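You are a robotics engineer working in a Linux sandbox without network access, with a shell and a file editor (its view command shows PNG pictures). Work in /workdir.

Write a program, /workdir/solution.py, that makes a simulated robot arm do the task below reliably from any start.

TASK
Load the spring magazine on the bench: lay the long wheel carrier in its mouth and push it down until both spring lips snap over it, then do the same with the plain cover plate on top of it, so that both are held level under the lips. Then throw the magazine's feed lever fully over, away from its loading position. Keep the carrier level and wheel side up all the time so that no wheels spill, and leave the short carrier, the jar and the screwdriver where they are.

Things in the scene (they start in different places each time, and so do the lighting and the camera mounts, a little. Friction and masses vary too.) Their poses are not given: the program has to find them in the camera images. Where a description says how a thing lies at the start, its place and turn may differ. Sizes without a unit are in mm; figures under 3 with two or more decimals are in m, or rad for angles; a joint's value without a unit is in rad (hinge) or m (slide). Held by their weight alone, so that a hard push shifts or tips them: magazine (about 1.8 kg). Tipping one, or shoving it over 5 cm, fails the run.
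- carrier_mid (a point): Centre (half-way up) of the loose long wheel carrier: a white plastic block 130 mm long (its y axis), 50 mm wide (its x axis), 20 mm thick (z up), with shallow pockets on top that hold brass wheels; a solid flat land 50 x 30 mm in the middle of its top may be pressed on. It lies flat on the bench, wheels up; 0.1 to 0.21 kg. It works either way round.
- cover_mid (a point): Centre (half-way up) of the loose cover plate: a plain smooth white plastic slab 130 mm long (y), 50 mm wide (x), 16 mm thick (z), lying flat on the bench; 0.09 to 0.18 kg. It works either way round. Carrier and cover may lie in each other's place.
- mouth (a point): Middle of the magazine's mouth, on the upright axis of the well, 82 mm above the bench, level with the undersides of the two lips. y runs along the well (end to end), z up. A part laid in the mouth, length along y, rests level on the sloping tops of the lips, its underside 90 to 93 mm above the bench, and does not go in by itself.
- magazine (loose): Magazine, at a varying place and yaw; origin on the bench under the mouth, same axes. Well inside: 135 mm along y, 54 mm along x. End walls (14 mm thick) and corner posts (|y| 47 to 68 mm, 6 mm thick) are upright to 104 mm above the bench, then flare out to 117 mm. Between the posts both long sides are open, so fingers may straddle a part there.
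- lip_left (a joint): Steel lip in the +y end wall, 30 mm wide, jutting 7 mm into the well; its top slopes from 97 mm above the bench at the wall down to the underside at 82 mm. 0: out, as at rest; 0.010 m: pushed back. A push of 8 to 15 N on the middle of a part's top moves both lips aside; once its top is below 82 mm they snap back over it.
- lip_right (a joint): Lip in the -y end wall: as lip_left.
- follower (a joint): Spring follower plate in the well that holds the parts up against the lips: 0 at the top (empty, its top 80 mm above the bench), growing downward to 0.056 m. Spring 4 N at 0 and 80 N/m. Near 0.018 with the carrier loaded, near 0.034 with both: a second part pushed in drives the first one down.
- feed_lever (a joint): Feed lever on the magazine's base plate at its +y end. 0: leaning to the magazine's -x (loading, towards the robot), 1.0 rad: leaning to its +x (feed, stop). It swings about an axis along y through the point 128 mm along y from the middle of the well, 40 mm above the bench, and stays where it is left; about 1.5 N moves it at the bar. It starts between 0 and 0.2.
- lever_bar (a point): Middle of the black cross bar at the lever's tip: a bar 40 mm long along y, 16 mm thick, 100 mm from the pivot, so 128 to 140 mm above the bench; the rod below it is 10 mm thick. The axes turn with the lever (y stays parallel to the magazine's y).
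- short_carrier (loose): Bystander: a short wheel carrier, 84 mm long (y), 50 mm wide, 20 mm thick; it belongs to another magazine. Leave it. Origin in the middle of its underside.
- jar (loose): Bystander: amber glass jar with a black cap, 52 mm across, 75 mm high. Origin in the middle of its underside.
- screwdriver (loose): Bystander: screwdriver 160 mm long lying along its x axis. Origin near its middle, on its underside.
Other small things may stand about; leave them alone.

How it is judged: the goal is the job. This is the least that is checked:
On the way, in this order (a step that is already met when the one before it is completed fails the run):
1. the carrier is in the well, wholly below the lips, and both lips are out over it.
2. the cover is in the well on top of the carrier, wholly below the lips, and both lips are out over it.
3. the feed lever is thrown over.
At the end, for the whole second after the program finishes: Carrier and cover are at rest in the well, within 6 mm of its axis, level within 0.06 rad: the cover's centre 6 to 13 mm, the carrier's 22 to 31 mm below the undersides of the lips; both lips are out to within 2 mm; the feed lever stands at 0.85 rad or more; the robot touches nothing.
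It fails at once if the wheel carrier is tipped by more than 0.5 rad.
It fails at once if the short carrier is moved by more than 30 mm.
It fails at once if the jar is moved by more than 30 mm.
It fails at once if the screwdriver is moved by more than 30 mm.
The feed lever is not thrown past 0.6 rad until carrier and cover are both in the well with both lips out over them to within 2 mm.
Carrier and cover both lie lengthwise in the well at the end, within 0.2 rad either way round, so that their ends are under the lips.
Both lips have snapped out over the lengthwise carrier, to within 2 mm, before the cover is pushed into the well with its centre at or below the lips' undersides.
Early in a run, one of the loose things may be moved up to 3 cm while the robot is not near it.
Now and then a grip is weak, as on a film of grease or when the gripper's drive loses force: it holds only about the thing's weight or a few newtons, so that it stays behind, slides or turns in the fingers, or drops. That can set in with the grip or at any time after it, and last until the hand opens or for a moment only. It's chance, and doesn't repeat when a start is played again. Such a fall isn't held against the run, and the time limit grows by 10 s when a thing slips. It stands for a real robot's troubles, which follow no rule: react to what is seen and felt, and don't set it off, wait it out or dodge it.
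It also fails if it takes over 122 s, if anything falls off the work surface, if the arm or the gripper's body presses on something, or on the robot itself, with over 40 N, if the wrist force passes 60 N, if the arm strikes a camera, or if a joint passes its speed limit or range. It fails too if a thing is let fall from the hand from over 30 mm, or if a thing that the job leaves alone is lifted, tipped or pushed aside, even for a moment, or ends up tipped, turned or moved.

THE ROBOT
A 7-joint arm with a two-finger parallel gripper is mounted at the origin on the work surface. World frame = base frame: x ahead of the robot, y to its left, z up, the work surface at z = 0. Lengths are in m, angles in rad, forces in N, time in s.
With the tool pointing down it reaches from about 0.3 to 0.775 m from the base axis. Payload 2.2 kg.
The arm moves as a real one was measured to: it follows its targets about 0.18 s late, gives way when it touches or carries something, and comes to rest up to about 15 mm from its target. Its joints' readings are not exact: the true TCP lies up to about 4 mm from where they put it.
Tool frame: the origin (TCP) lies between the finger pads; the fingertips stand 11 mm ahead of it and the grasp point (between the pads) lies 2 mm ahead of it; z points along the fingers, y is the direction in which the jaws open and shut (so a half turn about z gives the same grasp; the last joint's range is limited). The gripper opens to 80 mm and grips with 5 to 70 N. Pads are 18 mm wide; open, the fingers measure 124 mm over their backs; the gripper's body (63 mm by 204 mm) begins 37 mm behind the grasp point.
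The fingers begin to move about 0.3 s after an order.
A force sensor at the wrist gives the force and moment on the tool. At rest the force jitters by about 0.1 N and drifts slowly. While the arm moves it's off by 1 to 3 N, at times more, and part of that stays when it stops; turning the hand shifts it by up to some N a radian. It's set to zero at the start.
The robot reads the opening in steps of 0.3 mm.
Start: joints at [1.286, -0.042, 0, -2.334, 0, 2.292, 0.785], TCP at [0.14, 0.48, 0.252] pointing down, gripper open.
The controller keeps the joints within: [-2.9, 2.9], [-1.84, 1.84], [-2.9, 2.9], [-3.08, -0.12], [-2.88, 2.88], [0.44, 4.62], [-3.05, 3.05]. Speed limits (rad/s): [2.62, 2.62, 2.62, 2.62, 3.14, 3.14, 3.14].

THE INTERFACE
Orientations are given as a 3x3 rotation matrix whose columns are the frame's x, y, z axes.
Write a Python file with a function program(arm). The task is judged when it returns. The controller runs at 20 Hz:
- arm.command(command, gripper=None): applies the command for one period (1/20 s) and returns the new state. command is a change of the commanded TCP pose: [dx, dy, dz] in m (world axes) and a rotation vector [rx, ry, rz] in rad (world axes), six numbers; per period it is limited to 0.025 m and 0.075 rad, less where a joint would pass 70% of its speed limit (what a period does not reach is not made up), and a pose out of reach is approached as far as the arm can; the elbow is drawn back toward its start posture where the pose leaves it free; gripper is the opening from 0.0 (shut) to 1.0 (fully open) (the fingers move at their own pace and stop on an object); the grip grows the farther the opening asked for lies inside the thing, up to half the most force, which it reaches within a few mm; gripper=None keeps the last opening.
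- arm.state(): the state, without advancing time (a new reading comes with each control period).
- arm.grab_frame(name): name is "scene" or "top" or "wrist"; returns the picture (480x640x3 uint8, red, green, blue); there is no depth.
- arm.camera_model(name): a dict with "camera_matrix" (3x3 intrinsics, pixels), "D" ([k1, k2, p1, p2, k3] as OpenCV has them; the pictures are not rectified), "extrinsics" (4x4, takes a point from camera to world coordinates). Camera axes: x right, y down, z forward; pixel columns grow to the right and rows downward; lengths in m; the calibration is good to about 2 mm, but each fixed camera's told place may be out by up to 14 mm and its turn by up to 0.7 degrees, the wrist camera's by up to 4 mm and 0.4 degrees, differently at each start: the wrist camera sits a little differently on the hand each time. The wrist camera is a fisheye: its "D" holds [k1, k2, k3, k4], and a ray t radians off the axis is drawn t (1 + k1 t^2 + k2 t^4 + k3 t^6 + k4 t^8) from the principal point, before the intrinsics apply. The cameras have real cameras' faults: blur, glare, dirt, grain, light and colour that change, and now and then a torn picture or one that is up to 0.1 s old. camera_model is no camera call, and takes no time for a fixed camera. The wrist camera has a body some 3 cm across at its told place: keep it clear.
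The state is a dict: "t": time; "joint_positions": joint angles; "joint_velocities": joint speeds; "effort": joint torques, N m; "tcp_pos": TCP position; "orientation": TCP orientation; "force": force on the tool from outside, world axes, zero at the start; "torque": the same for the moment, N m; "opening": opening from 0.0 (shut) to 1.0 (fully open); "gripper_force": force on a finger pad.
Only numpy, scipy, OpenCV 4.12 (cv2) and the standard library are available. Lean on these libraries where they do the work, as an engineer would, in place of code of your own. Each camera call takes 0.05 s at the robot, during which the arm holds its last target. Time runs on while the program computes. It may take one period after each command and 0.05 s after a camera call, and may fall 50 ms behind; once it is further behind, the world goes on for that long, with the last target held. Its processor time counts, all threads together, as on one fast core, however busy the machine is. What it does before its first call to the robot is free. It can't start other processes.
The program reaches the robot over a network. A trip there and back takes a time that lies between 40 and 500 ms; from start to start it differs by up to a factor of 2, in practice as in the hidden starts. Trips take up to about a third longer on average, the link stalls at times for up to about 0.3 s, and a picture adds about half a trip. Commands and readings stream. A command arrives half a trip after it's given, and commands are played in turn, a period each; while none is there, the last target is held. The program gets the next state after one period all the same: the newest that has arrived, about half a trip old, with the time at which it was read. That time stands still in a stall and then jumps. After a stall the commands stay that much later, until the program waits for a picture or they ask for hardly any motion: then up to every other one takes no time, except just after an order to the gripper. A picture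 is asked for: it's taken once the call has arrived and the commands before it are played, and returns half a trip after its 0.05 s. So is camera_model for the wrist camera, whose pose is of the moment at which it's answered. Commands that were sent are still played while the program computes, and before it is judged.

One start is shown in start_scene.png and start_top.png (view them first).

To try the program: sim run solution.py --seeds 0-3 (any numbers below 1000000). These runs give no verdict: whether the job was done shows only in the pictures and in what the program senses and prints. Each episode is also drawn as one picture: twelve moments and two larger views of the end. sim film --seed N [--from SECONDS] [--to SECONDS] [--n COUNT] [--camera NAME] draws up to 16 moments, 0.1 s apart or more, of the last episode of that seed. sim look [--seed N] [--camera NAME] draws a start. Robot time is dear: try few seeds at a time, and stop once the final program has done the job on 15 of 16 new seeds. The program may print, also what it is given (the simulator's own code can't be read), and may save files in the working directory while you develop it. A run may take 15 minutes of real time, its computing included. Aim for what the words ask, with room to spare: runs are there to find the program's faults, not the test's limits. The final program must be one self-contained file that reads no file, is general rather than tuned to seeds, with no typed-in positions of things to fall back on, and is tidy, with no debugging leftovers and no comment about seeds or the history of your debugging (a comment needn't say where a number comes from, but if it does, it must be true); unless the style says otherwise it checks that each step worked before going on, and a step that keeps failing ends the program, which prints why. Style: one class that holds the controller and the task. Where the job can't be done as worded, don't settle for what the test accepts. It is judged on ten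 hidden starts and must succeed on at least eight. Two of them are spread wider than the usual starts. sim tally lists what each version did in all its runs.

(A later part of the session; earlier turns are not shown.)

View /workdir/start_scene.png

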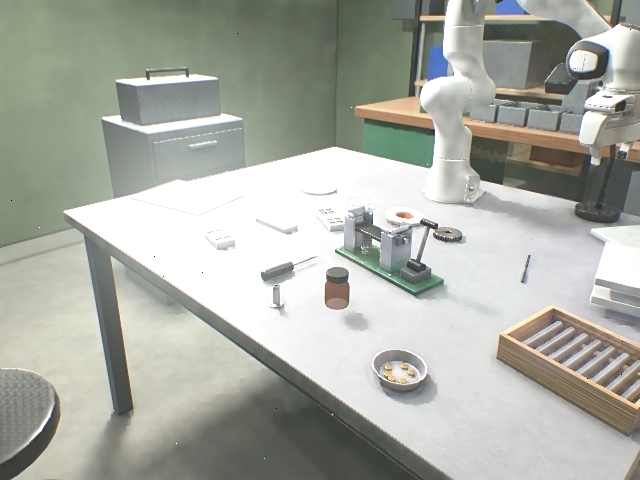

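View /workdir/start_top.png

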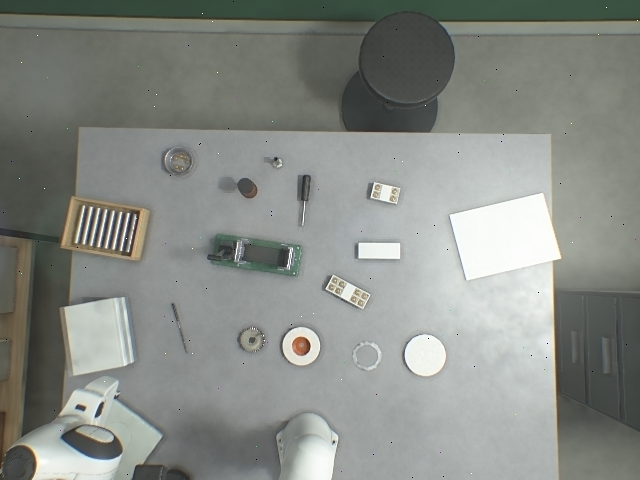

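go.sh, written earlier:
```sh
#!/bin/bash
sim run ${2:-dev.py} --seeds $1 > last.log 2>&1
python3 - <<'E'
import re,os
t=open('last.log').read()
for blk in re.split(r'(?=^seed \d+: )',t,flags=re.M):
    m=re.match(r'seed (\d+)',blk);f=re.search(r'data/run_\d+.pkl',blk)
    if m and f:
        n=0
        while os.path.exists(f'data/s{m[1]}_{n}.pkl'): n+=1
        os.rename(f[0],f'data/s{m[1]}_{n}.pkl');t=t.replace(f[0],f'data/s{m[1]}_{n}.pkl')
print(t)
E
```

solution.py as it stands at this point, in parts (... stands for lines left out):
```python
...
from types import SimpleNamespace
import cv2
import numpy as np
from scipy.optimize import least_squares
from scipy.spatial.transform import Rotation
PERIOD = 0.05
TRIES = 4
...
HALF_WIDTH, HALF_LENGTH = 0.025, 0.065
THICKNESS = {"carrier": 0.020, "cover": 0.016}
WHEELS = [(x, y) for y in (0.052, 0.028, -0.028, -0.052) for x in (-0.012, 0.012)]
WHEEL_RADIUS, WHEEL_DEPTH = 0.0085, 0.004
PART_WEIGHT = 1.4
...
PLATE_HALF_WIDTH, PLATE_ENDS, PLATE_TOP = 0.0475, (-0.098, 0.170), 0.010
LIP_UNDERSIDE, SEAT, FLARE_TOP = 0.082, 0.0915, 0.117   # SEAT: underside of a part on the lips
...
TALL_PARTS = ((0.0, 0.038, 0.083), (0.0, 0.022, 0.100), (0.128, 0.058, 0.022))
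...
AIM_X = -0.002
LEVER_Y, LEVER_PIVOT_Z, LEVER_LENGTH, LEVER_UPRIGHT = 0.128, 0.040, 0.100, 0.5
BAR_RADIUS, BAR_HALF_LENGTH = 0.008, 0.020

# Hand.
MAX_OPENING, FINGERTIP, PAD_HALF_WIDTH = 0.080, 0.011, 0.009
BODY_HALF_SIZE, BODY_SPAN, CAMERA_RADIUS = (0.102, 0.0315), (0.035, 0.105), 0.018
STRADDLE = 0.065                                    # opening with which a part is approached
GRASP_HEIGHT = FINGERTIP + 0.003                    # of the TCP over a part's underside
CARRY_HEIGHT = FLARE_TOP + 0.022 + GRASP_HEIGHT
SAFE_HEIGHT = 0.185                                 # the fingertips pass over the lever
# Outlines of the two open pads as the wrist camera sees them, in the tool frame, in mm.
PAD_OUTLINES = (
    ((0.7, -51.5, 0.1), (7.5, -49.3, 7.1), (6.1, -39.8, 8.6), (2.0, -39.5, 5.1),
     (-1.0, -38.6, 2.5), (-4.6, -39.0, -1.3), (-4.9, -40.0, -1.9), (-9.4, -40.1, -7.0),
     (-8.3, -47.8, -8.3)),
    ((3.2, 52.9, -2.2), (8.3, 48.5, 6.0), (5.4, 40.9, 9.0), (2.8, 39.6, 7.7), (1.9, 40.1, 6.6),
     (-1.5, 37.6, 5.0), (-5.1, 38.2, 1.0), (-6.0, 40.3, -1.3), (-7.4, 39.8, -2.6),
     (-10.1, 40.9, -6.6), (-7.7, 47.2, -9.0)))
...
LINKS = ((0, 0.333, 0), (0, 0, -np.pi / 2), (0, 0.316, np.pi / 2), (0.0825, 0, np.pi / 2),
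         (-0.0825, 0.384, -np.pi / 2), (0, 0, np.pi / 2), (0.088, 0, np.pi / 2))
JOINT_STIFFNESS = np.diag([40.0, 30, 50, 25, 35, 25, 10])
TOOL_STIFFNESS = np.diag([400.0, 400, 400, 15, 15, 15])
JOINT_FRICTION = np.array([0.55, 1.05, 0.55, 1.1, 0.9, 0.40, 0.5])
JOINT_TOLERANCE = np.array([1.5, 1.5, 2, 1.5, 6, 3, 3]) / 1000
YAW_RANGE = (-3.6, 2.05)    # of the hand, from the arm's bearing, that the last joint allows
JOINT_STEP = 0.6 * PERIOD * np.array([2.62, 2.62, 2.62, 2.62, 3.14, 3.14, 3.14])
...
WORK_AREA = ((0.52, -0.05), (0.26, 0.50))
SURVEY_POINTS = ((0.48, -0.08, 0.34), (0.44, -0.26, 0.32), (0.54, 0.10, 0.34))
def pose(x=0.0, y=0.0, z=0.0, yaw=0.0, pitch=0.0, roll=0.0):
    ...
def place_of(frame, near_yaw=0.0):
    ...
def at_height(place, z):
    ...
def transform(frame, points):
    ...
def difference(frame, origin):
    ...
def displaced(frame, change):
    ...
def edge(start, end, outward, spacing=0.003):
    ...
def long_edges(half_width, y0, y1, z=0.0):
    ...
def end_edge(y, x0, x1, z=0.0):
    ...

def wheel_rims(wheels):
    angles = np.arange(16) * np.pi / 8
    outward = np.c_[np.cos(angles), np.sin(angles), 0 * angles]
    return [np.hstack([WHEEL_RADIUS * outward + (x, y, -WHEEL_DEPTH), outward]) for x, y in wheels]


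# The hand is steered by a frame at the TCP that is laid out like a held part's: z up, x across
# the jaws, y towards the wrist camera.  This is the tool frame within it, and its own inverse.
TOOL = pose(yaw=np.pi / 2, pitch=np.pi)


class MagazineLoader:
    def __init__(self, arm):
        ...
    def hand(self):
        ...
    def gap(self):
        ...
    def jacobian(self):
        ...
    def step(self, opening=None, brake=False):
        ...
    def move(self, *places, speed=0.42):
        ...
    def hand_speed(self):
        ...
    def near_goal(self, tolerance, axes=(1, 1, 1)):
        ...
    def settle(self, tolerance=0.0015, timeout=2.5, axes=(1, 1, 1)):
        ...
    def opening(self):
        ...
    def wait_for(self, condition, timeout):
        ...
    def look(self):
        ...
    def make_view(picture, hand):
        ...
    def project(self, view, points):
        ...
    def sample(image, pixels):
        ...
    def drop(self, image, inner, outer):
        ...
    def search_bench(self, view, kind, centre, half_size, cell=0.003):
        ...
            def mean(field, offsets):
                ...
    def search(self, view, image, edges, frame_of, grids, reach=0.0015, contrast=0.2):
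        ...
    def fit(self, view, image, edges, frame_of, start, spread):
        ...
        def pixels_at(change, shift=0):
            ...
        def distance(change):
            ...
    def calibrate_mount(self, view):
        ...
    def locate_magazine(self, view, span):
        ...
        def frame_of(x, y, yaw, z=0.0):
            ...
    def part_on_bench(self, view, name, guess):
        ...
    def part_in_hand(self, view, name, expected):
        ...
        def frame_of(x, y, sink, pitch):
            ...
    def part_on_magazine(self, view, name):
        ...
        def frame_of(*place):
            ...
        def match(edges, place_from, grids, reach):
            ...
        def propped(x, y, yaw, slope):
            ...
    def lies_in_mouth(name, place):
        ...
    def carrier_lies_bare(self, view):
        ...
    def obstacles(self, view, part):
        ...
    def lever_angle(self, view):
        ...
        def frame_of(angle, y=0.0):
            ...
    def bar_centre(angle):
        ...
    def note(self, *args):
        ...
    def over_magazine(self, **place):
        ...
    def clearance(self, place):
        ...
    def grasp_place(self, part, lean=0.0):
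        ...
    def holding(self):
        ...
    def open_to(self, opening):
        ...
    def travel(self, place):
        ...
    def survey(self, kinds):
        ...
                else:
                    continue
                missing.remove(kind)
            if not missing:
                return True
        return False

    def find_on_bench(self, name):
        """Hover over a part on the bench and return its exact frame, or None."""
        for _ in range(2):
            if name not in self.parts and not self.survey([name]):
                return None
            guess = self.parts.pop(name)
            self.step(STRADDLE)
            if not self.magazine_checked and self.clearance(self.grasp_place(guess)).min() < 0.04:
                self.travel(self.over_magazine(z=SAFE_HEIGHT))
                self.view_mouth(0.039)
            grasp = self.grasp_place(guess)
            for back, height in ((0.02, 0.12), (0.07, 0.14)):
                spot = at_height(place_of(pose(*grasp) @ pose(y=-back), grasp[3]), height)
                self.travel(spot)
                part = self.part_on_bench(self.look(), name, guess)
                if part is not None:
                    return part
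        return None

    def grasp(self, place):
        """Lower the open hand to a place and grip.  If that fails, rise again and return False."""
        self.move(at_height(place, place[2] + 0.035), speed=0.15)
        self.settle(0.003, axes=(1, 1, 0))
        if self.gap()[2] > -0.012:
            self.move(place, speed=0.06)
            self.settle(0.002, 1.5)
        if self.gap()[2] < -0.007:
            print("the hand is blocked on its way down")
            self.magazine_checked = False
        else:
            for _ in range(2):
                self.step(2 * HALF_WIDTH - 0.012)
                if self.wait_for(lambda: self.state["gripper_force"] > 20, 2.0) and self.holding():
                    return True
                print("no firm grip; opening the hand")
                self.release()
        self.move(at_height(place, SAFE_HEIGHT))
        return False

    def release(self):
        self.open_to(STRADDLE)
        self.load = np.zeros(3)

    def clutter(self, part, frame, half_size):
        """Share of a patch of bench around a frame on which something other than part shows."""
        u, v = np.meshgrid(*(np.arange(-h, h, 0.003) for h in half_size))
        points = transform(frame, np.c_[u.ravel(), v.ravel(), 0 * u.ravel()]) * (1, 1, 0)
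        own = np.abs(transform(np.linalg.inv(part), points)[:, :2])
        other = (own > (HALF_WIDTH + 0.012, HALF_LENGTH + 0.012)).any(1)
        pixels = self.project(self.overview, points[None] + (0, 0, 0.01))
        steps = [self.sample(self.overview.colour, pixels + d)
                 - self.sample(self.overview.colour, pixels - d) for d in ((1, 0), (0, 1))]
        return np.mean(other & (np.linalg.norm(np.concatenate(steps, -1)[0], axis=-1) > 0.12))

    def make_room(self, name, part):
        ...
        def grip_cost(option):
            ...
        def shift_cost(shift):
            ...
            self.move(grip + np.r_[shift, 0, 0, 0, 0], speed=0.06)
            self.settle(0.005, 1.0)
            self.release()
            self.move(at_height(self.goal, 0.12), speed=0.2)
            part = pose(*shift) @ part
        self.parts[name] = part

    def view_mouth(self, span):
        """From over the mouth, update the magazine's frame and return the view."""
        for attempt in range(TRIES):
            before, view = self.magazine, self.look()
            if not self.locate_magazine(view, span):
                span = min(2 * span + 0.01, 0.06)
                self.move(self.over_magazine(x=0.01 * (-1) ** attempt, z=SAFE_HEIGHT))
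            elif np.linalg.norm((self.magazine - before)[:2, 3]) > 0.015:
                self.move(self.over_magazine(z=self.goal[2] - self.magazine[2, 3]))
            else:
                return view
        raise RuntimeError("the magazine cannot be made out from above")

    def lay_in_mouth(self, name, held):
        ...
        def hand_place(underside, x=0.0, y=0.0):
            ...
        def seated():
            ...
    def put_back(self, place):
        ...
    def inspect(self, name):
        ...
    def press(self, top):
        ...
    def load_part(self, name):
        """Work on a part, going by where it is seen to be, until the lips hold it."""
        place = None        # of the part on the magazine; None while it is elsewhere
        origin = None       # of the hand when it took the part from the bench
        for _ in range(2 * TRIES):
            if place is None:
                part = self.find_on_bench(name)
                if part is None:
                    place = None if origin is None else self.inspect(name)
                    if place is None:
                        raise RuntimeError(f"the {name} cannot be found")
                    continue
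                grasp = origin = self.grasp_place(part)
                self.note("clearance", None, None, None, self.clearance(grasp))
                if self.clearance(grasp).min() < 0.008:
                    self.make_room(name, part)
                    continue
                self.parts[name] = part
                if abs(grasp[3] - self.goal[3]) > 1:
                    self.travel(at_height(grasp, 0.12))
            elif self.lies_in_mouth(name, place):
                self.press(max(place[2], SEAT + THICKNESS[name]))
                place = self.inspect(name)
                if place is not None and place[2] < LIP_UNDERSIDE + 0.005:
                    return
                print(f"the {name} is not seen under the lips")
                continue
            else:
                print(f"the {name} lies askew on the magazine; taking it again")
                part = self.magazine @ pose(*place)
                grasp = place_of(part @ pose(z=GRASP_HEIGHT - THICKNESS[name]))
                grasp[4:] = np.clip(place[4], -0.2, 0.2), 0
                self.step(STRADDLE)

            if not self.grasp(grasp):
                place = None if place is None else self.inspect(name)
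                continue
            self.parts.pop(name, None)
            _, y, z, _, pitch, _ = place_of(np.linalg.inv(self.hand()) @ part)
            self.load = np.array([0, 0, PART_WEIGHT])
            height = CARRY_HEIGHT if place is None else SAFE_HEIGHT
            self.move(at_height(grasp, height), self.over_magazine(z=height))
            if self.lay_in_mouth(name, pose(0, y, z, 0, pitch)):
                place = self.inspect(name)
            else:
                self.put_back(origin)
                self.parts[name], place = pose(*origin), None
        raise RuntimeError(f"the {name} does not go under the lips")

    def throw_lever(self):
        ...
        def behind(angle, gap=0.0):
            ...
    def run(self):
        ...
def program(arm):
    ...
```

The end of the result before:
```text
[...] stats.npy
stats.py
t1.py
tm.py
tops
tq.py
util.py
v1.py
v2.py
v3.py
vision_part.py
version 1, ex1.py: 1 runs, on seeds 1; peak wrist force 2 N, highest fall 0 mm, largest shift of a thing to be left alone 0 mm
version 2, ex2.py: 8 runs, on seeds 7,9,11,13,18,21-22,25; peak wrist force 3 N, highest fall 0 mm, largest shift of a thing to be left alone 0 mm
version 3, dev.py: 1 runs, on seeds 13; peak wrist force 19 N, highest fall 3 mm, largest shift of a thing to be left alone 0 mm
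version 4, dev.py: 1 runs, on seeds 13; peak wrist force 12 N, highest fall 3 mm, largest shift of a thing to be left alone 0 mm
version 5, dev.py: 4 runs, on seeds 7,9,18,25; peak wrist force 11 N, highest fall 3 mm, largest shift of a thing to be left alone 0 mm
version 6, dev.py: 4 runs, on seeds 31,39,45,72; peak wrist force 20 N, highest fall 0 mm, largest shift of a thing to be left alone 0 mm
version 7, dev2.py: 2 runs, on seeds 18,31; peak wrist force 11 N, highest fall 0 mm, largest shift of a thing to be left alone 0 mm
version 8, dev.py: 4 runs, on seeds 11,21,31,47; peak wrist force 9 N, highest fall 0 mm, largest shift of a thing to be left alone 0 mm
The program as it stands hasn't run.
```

```bash
cd /workdir && cat stats.py; cat util.py; ls tops | wc -l; python3 -c "
import cv2,numpy as np,glob
f=sorted(glob.glob('tops/*.png'))[:30]
o=[cv2.resize(cv2.imread(x),(320,240),interpolation=cv2.INTER_AREA) for x in f]
cv2.imwrite('m2.png',np.vstack([np.hstack(o[i:i+6]) for i in range(0,30,6)]))"
```

View /workdir/m2.png

```text
from util import *
import solution as S,os
log,shots=pickle.load(open('data/sv_13.pkl','rb'));m=shots[0][2]
L=S.MagazineLoader.__new__(S.MagazineLoader);L.project=lambda v,P:proj(m,P)
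L.mount=S.pose(-0.019,0.081,0.082);L.goal=np.zeros(6)
rows=[]
for s in range(1,131):
    im=cv2.medianBlur(cv2.imread(f'tops/{s}.png'),3)[...,::-1];v=L.make_view(im,None)
    L.magazine,sm=L.search_bench(v,'magazine',(0.58,0.12),(0.2,0.2))
    r=[s,sm,*S.place_of(L.magazine)[[0,1,3]]]
    for k in ('carrier','cover'):
        P,sc=L.search_bench(v,k,(0.52,-0.25),(0.22,0.28));g=L.grasp_place(P)
        r+=[sc,*g[:2],*L.clearance(g)]
    rows.append(r)
R=np.array(rows);np.save('stats.npy',R)
print(np.percentile(R,[0,3,50,97,100],axis=0))
print(R[((R[:,8]<0.025)&(R[:,5]>.4))|((R[:,13]<0.025)&(R[:,10]>.4))])
import numpy as np, cv2, pickle, glob
np.set_printoptions(precision=4,suppress=True,linewidth=170)
def proj(m,P):
    T=np.array(m['extrinsics']);K=np.array(m['camera_matrix']);D=np.array(m['D'])
    c=(P-T[:3,3])@T[:3,:3]
    if len(D)==4:
        r=np.hypot(c[...,0],c[...,1])+1e-12;t=np.arctan2(r,c[...,2]);t2=t*t
        s=t*(1+t2*(D[0]+t2*(D[1]+t2*(D[2]+t2*D[3]))))/r
        x,y=c[...,0]*s,c[...,1]*s
    else:
        x,y=c[...,0]/c[...,2],c[...,1]/c[...,2];r2=x*x+y*y;s=1+r2*(D[0]+r2*D[1]);x=x*s;y=y*s
    return np.stack([K[0,0]*x+K[0,2],K[1,1]*y+K[1,2]],-1)
def rect(im,m,c,yaw,z,hx,hy,res):
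    u,v=np.meshgrid(np.arange(hy,-hy,-res),np.arange(hx,-hx,-res))
    P=np.stack([c[0]+np.cos(yaw)*v-np.sin(yaw)*u,c[1]+np.sin(yaw)*v+np.cos(yaw)*u,0*u+z],-1)
    q=proj(m,P).astype(np.float32)
    return cv2.remap(im,q[...,0],q[...,1],cv2.INTER_CUBIC)
130
```

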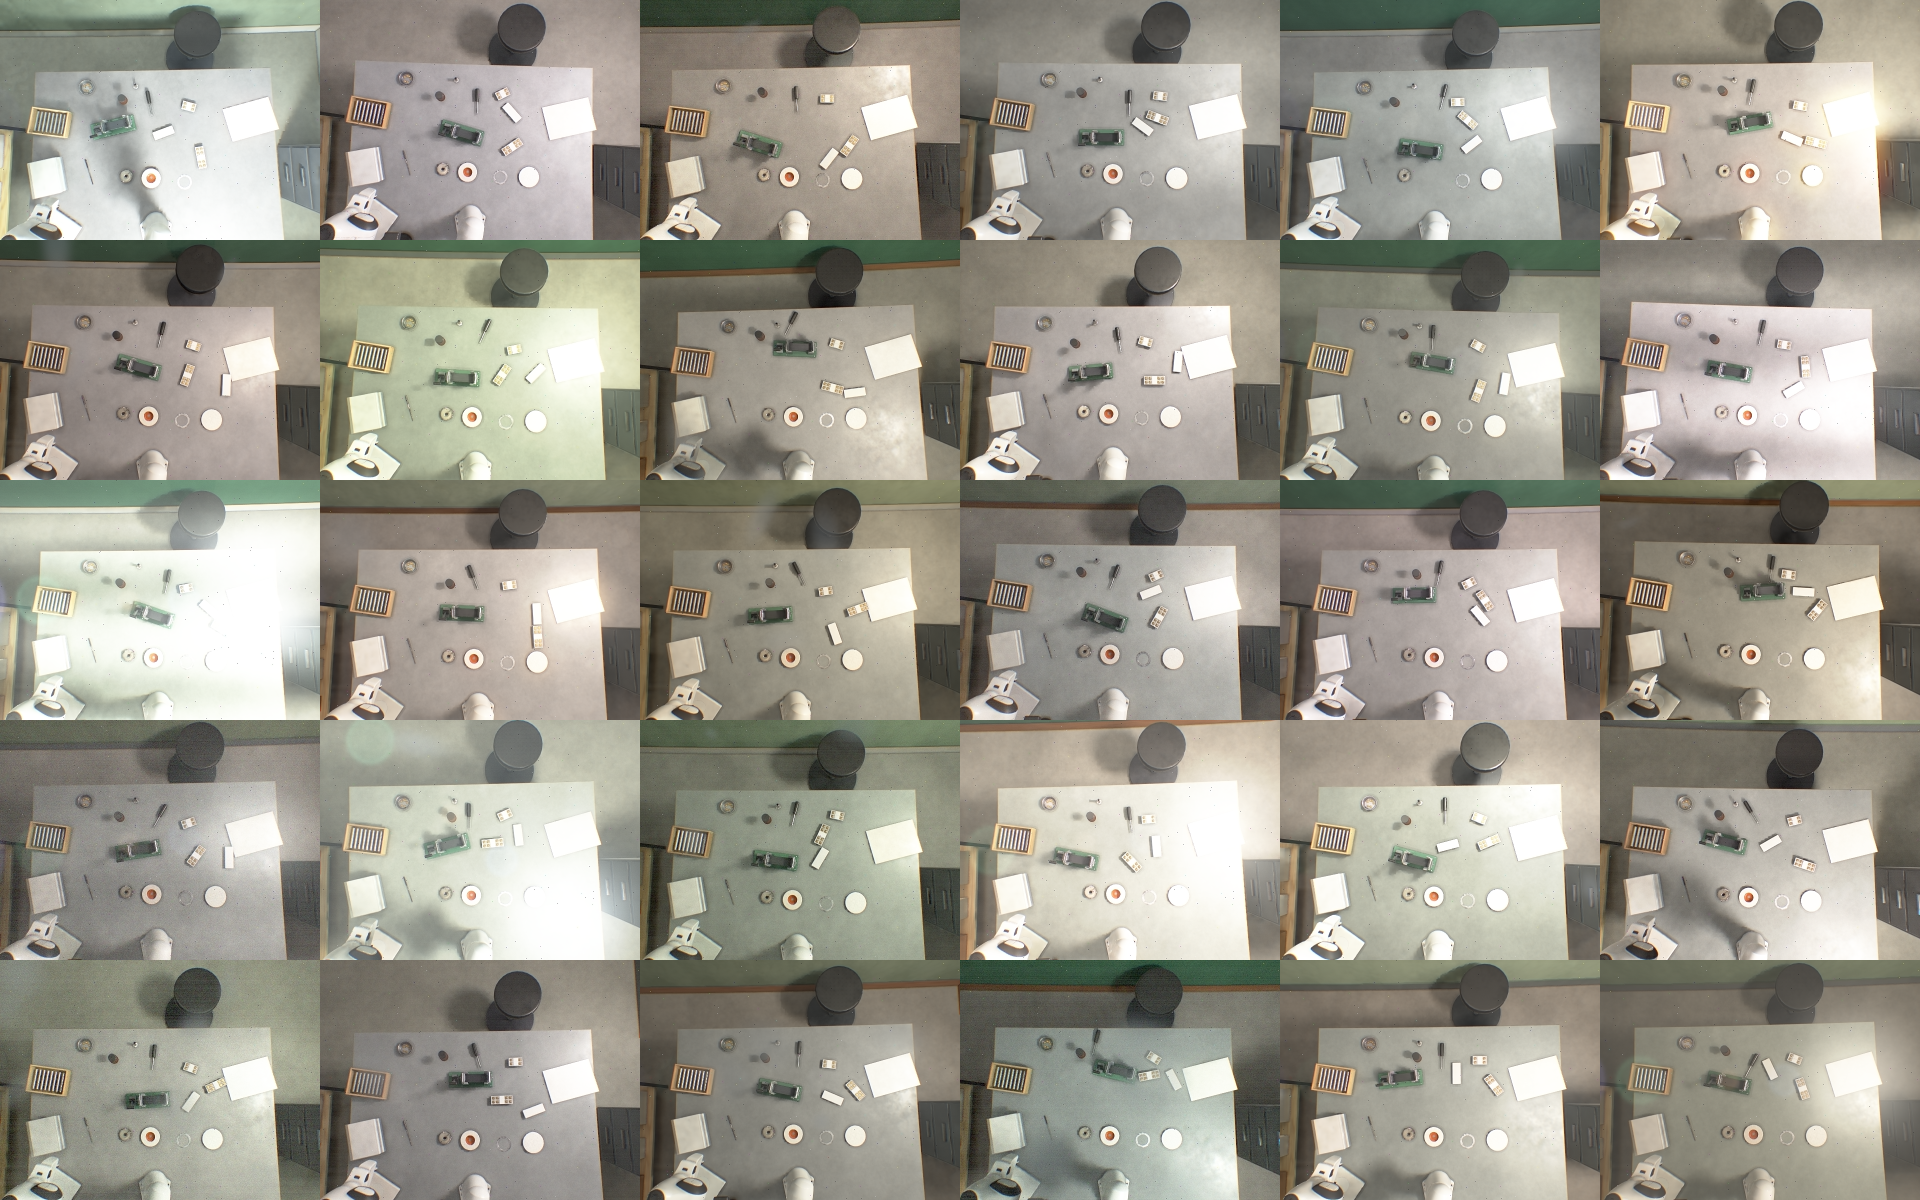

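```bash
cd /workdir && python3 - <<'E'
s=open('solution.py').read()
def rep(a,b):
    global s
    assert s.count(a)==1,(s.count(a),a)
    s=s.replace(a,b)
def between(a,b,new):
    global s
    i=s.index(a);j=s.index(b,i)
    s=s[:i]+new+s[j:]
rep('''GRASP_HEIGHT = FINGERTIP''','''FINGER_ROOM = (0.050, 0.013)                        # half size of the bench that the fingers need
GRASP_HEIGHT = FINGERTIP''')
rep('''# The hand is steered''','''def crowding(obstacles, frame, half_size):
    """How many obstacle points lie in a rectangle around a frame, in tens: 1 or more is a thing."""
    return (np.abs(transform(np.linalg.inv(frame), obstacles)[:, :2]) < half_size).all(1).sum() / 10


# The hand is steered''')
between('    def find_on_bench','    def grasp(self','''    def find_on_bench(self, name):
        """Hover over a part on the bench; return its exact frame (or None) and the obstacles."""
        for _ in range(2):
            if name not in self.parts and not self.survey([name]):
                break
            guess = self.parts.pop(name)
            self.step(STRADDLE)
            if not self.magazine_checked and self.clearance(self.grasp_place(guess)).min() < 0.04:
                self.travel(self.over_magazine(z=SAFE_HEIGHT))
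                self.view_mouth(0.039)
            grasp = self.grasp_place(guess)
            for back, height in ((0.02, 0.12), (0.07, 0.14)):
                self.travel(at_height(place_of(pose(*grasp) @ pose(y=-back), grasp[3]), height))
                view = self.look()
                part = self.part_on_bench(view, name, guess)
                if part is not None:
                    return part, self.obstacles(view, part)
        return None, None

''')
between('    def clutter','    def view_mouth','''    def make_room(self, name, part, obstacles):
        """Grip a part off its middle, where the hand fits, and slide it to free bench."""
        def grip_cost(option):
            offset, lean = option
            frame = part @ pose(y=offset)
            return (-100 * min(self.clearance(self.grasp_place(frame, lean)).min(), 0.012)
                    + 0.5 * crowding(obstacles, frame, np.add(FINGER_ROOM, 0.003))
                    + 4 * abs(offset) + abs(lean))

        def shift_cost(shift):
            frame = pose(*shift) @ part
            room = min(self.clearance(self.grasp_place(frame)).min() - 0.022,
                       self.clearance(grip + np.r_[shift, 0, 0, 0, 0]).min() - 0.008)
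            in_the_way = crowding(obstacles, frame, np.add(FINGER_ROOM, 0.005))
            for moved in (pose(*shift / 2) @ part, frame):
                in_the_way += (crowding(obstacles, moved, (HALF_WIDTH + 0.006, HALF_LENGTH + 0.006))
                               + crowding(obstacles, moved @ pose(y=offset), (0.045, 0.013)))
            return -100 * min(room, 0) + 0.5 * in_the_way + 4 * np.linalg.norm(shift)

        offset, lean = min(((offset, lean) for offset in np.linspace(-0.05, 0.05, 11)
                            for lean in (0, -0.4 * np.sign(offset))), key=grip_cost)
        grip = self.grasp_place(part @ pose(y=offset), lean)
        shift = min((r * np.r_[np.cos(a), np.sin(a)] for r in (0.02, 0.03, 0.045, 0.06)
                     for a in np.arange(12) * np.pi / 6), key=shift_cost)
        print(f"there is no room for the hand at the middle of the {name}; sliding it clear")
        self.note("room", None, None, None, offset, lean, *shift, *self.clearance(grip), grip_cost((offset, lean)), shift_cost(shift))
        self.travel(at_height(grip, 0.13))
        if self.grasp(grip):
            self.move(grip + np.r_[shift, 0, 0, 0, 0], speed=0.06)
            self.settle(0.005, 1.0)
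            self.release()
            self.move(at_height(self.goal, 0.12), speed=0.2)
            part = pose(*shift) @ part
        self.parts[name] = part

''')
rep('''        for _ in range(2 * TRIES):
            if place is None:
                part = self.find_on_bench(name)''','''        slid = False
        for _ in range(2 * TRIES):
            if place is None:
                part, obstacles = self.find_on_bench(name)''')
rep('''                self.note("clearance", None, None, None, self.clearance(grasp))
                if self.clearance(grasp).min() < 0.008:
                    self.make_room(name, part)
                    continue
''','''                self.note("clearance", None, None, None, *self.clearance(grasp), crowding(obstacles, part, FINGER_ROOM))
                crowded = not slid and crowding(obstacles, part, FINGER_ROOM) >= 1
                slid = crowded or self.clearance(grasp).min() < 0.008
                if slid:
                    self.make_room(name, part, obstacles)
                    continue
''')
open('solution.py','w').write(s)
E
python3 -c "import solution"; cat solution.py devtail.py > dev.py; ./go.sh 47,80 > o.txt; grep -v -E " magazine \[|drawn" o.txt
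```

```text
seed 47: ran (74.63 s, 0.9 s of it while the program computed)
  peaks (forces smoothed over 0.04 s; joint_speed as a share of its limit): {'wrist_N': 6.85, 'joint_speed': 0.48}
  printed:
       3.7 #0 mount [ 0.4846 -0.0803  0.3369 -1.5756] 0.8335 [-0.0008  0.0023 -0.0032]
       3.7 #0 survey carrier [ 0.571  -0.203   0.02   -0.3142] 0.9772
       3.7 #0 survey cover [ 0.646  -0.275   0.016  -0.2443] 0.9646
       7.3 #1 bench [ 0.5735 -0.1934  0.0193 -0.314 ] 0.9432 [1.     0.875  1.     1.     1.     0.875  1.     0.8125]
    clearance [0.139 0.083 2.8  ]
    there is no room for the hand at the middle of the carrier; sliding it clear
    room [ 0.05   0.    -0.01   0.017  0.089  0.042 -1.     0.08 ]
      18.4 #2 bench [ 0.5676 -0.1785  0.0195 -0.3318] 0.9431 [0.9375 1.     1.     1.     1.     0.9375 1.     1.    ]
    clearance [0.127 0.076 0.   ]
      25.0 #3 hand [ 0.6822  0.0608  0.1607 -0.1095] 0.9997 0.9997 [1.    1.    0.875 1.   ] [ 0.0003  0.0013 -0.0035 -0.0433]
      31.4 #4 mag-part [ 0.6825  0.0698  0.1133 -0.1003] 0.8204 [1.     0.9375 1.     0.875  0.6875 0.625  0.8125 0.5   ] [-0.0018  0.0006  0.1105  0.003   0.0102 -0.0427]
      38.9 #5 mag-part [ 0.6853  0.069   0.0825 -0.1049] 0.8143 [1.     1.     1.     0.9375 0.875  1.     1.     1.    ] [ 0.0012 -0.      0.0797 -0.0003 -0.0075 -0.0167]
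    the carrier is under the lips
      42.8 #6 bench [ 0.6342 -0.2479  0.0174 -0.2399] 0.9472 [1. 1. 1. 1.]
    clearance [0.186 0.122 0.   ]
      50.1 #7 hand [ 0.6839  0.0706  0.1541 -0.108 ] 0.825 0.8241 [0.9375 0.4375 1.    ] [0.0001 0.0004 0.0036 0.0756]
      55.6 #8 mag-part [ 0.6827  0.069   0.1074 -0.1043] 0.9363 [1. 1.] [-0.0016 -0.      0.1046 -0.001   0.0003 -0.    ]
      62.7 #9 mag-part [ 0.6851  0.0688  0.0823 -0.0925] 0.922 [1.    0.963] [ 0.0009 -0.      0.0801  0.0128  0.0377 -0.0001]
    the cover is under the lips
      73.2 #10 lever [ 0.747   0.191   0.1289 -0.1053] 0.9926 1.02 0.0
    the feed lever is thrown; done
    data/s47_1.pkl
seed 80: ran (75.84 s, 0.74 s of it while the program computed)
  peaks (forces smoothed over 0.04 s; joint_speed as a share of its limit): {'wrist_N': 6.74, 'joint_speed': 0.52}
  printed:
       3.6 #0 mount [ 0.4846 -0.0783  0.3402 -1.5748] 0.926 [-0.0028  0.0023  0.0002]
       3.6 #0 survey carrier [ 0.55   -0.302   0.02    1.0821] 0.8865
       3.6 #0 survey cover [ 0.442  -0.209   0.016   0.9425] 0.9729
       8.7 #1 bench [ 0.5393 -0.3026  0.0194  1.077 ] 0.9279 [0.9375 0.75   0.8125 0.6875 1.     1.     0.875  0.6875]
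    clearance [0.06  0.137 0.   ]
      15.8 #2 hand [ 0.5493 -0.0357  0.1604 -0.0031] 0.9997 0.9998 [0.9375 0.875  0.625  0.75  ] [ 0.0003  0.0011 -0.0031 -0.0319]
      21.0 #3 mag-part [ 0.5432 -0.0319  0.1127 -0.0091] 0.8203 [0.875  0.9375 0.6875 0.875  0.5    0.625  0.5625 0.6875] [-0.0024  0.0012  0.1121 -0.0087 -0.024   0.0087]
      28.3 #4 mag-part [ 0.5462 -0.0331  0.081  -0.0047] 0.908 [1.     1.     0.8125 0.875  1.     1.     1.     0.875 ] [ 0.0007 -0.0001  0.0803 -0.0045 -0.0374  0.0045]
    the carrier is under the lips
      31.7 #5 bench [ 0.4434 -0.2033  0.0185  0.9966] 0.9858 [1.     1.     1.     0.9091]
    clearance [0.002 0.133 0.   ]
    there is no room for the hand at the middle of the cover; sliding it clear
    room [ 0.04   0.    -0.03   0.     0.016  0.159 -1.04   0.12 ]
      44.0 #6 bench [ 0.4146 -0.2044  0.0184  1.0047] 0.9886 [1.     1.     1.     0.9545]
    clearance [0.023 0.161 0.   ]
      51.3 #7 hand [ 0.5466 -0.0309  0.1535 -0.0016] 0.885 0.916 [0.875 1.    1.   ] [-0.0001  0.0009  0.003  -0.0408]
      56.7 #8 mag-part [ 0.5432 -0.0325  0.1069 -0.0006] 0.9189 [1. 1.] [-0.0024  0.      0.1063 -0.0005 -0.0087 -0.    ]
      63.8 #9 mag-part [ 0.5455 -0.0328  0.0832 -0.0023] 0.9846 [1. 1.] [-0.      0.      0.0829 -0.0015 -0.0106 -0.0001]
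    the cover is under the lips
      74.3 #10 lever [ 0.5945  0.0972  0.1276 -0.0008] 0.9887 1.01 0.002
    the feed lever is thrown; done
    data/s80_0.pkl
2 run
```

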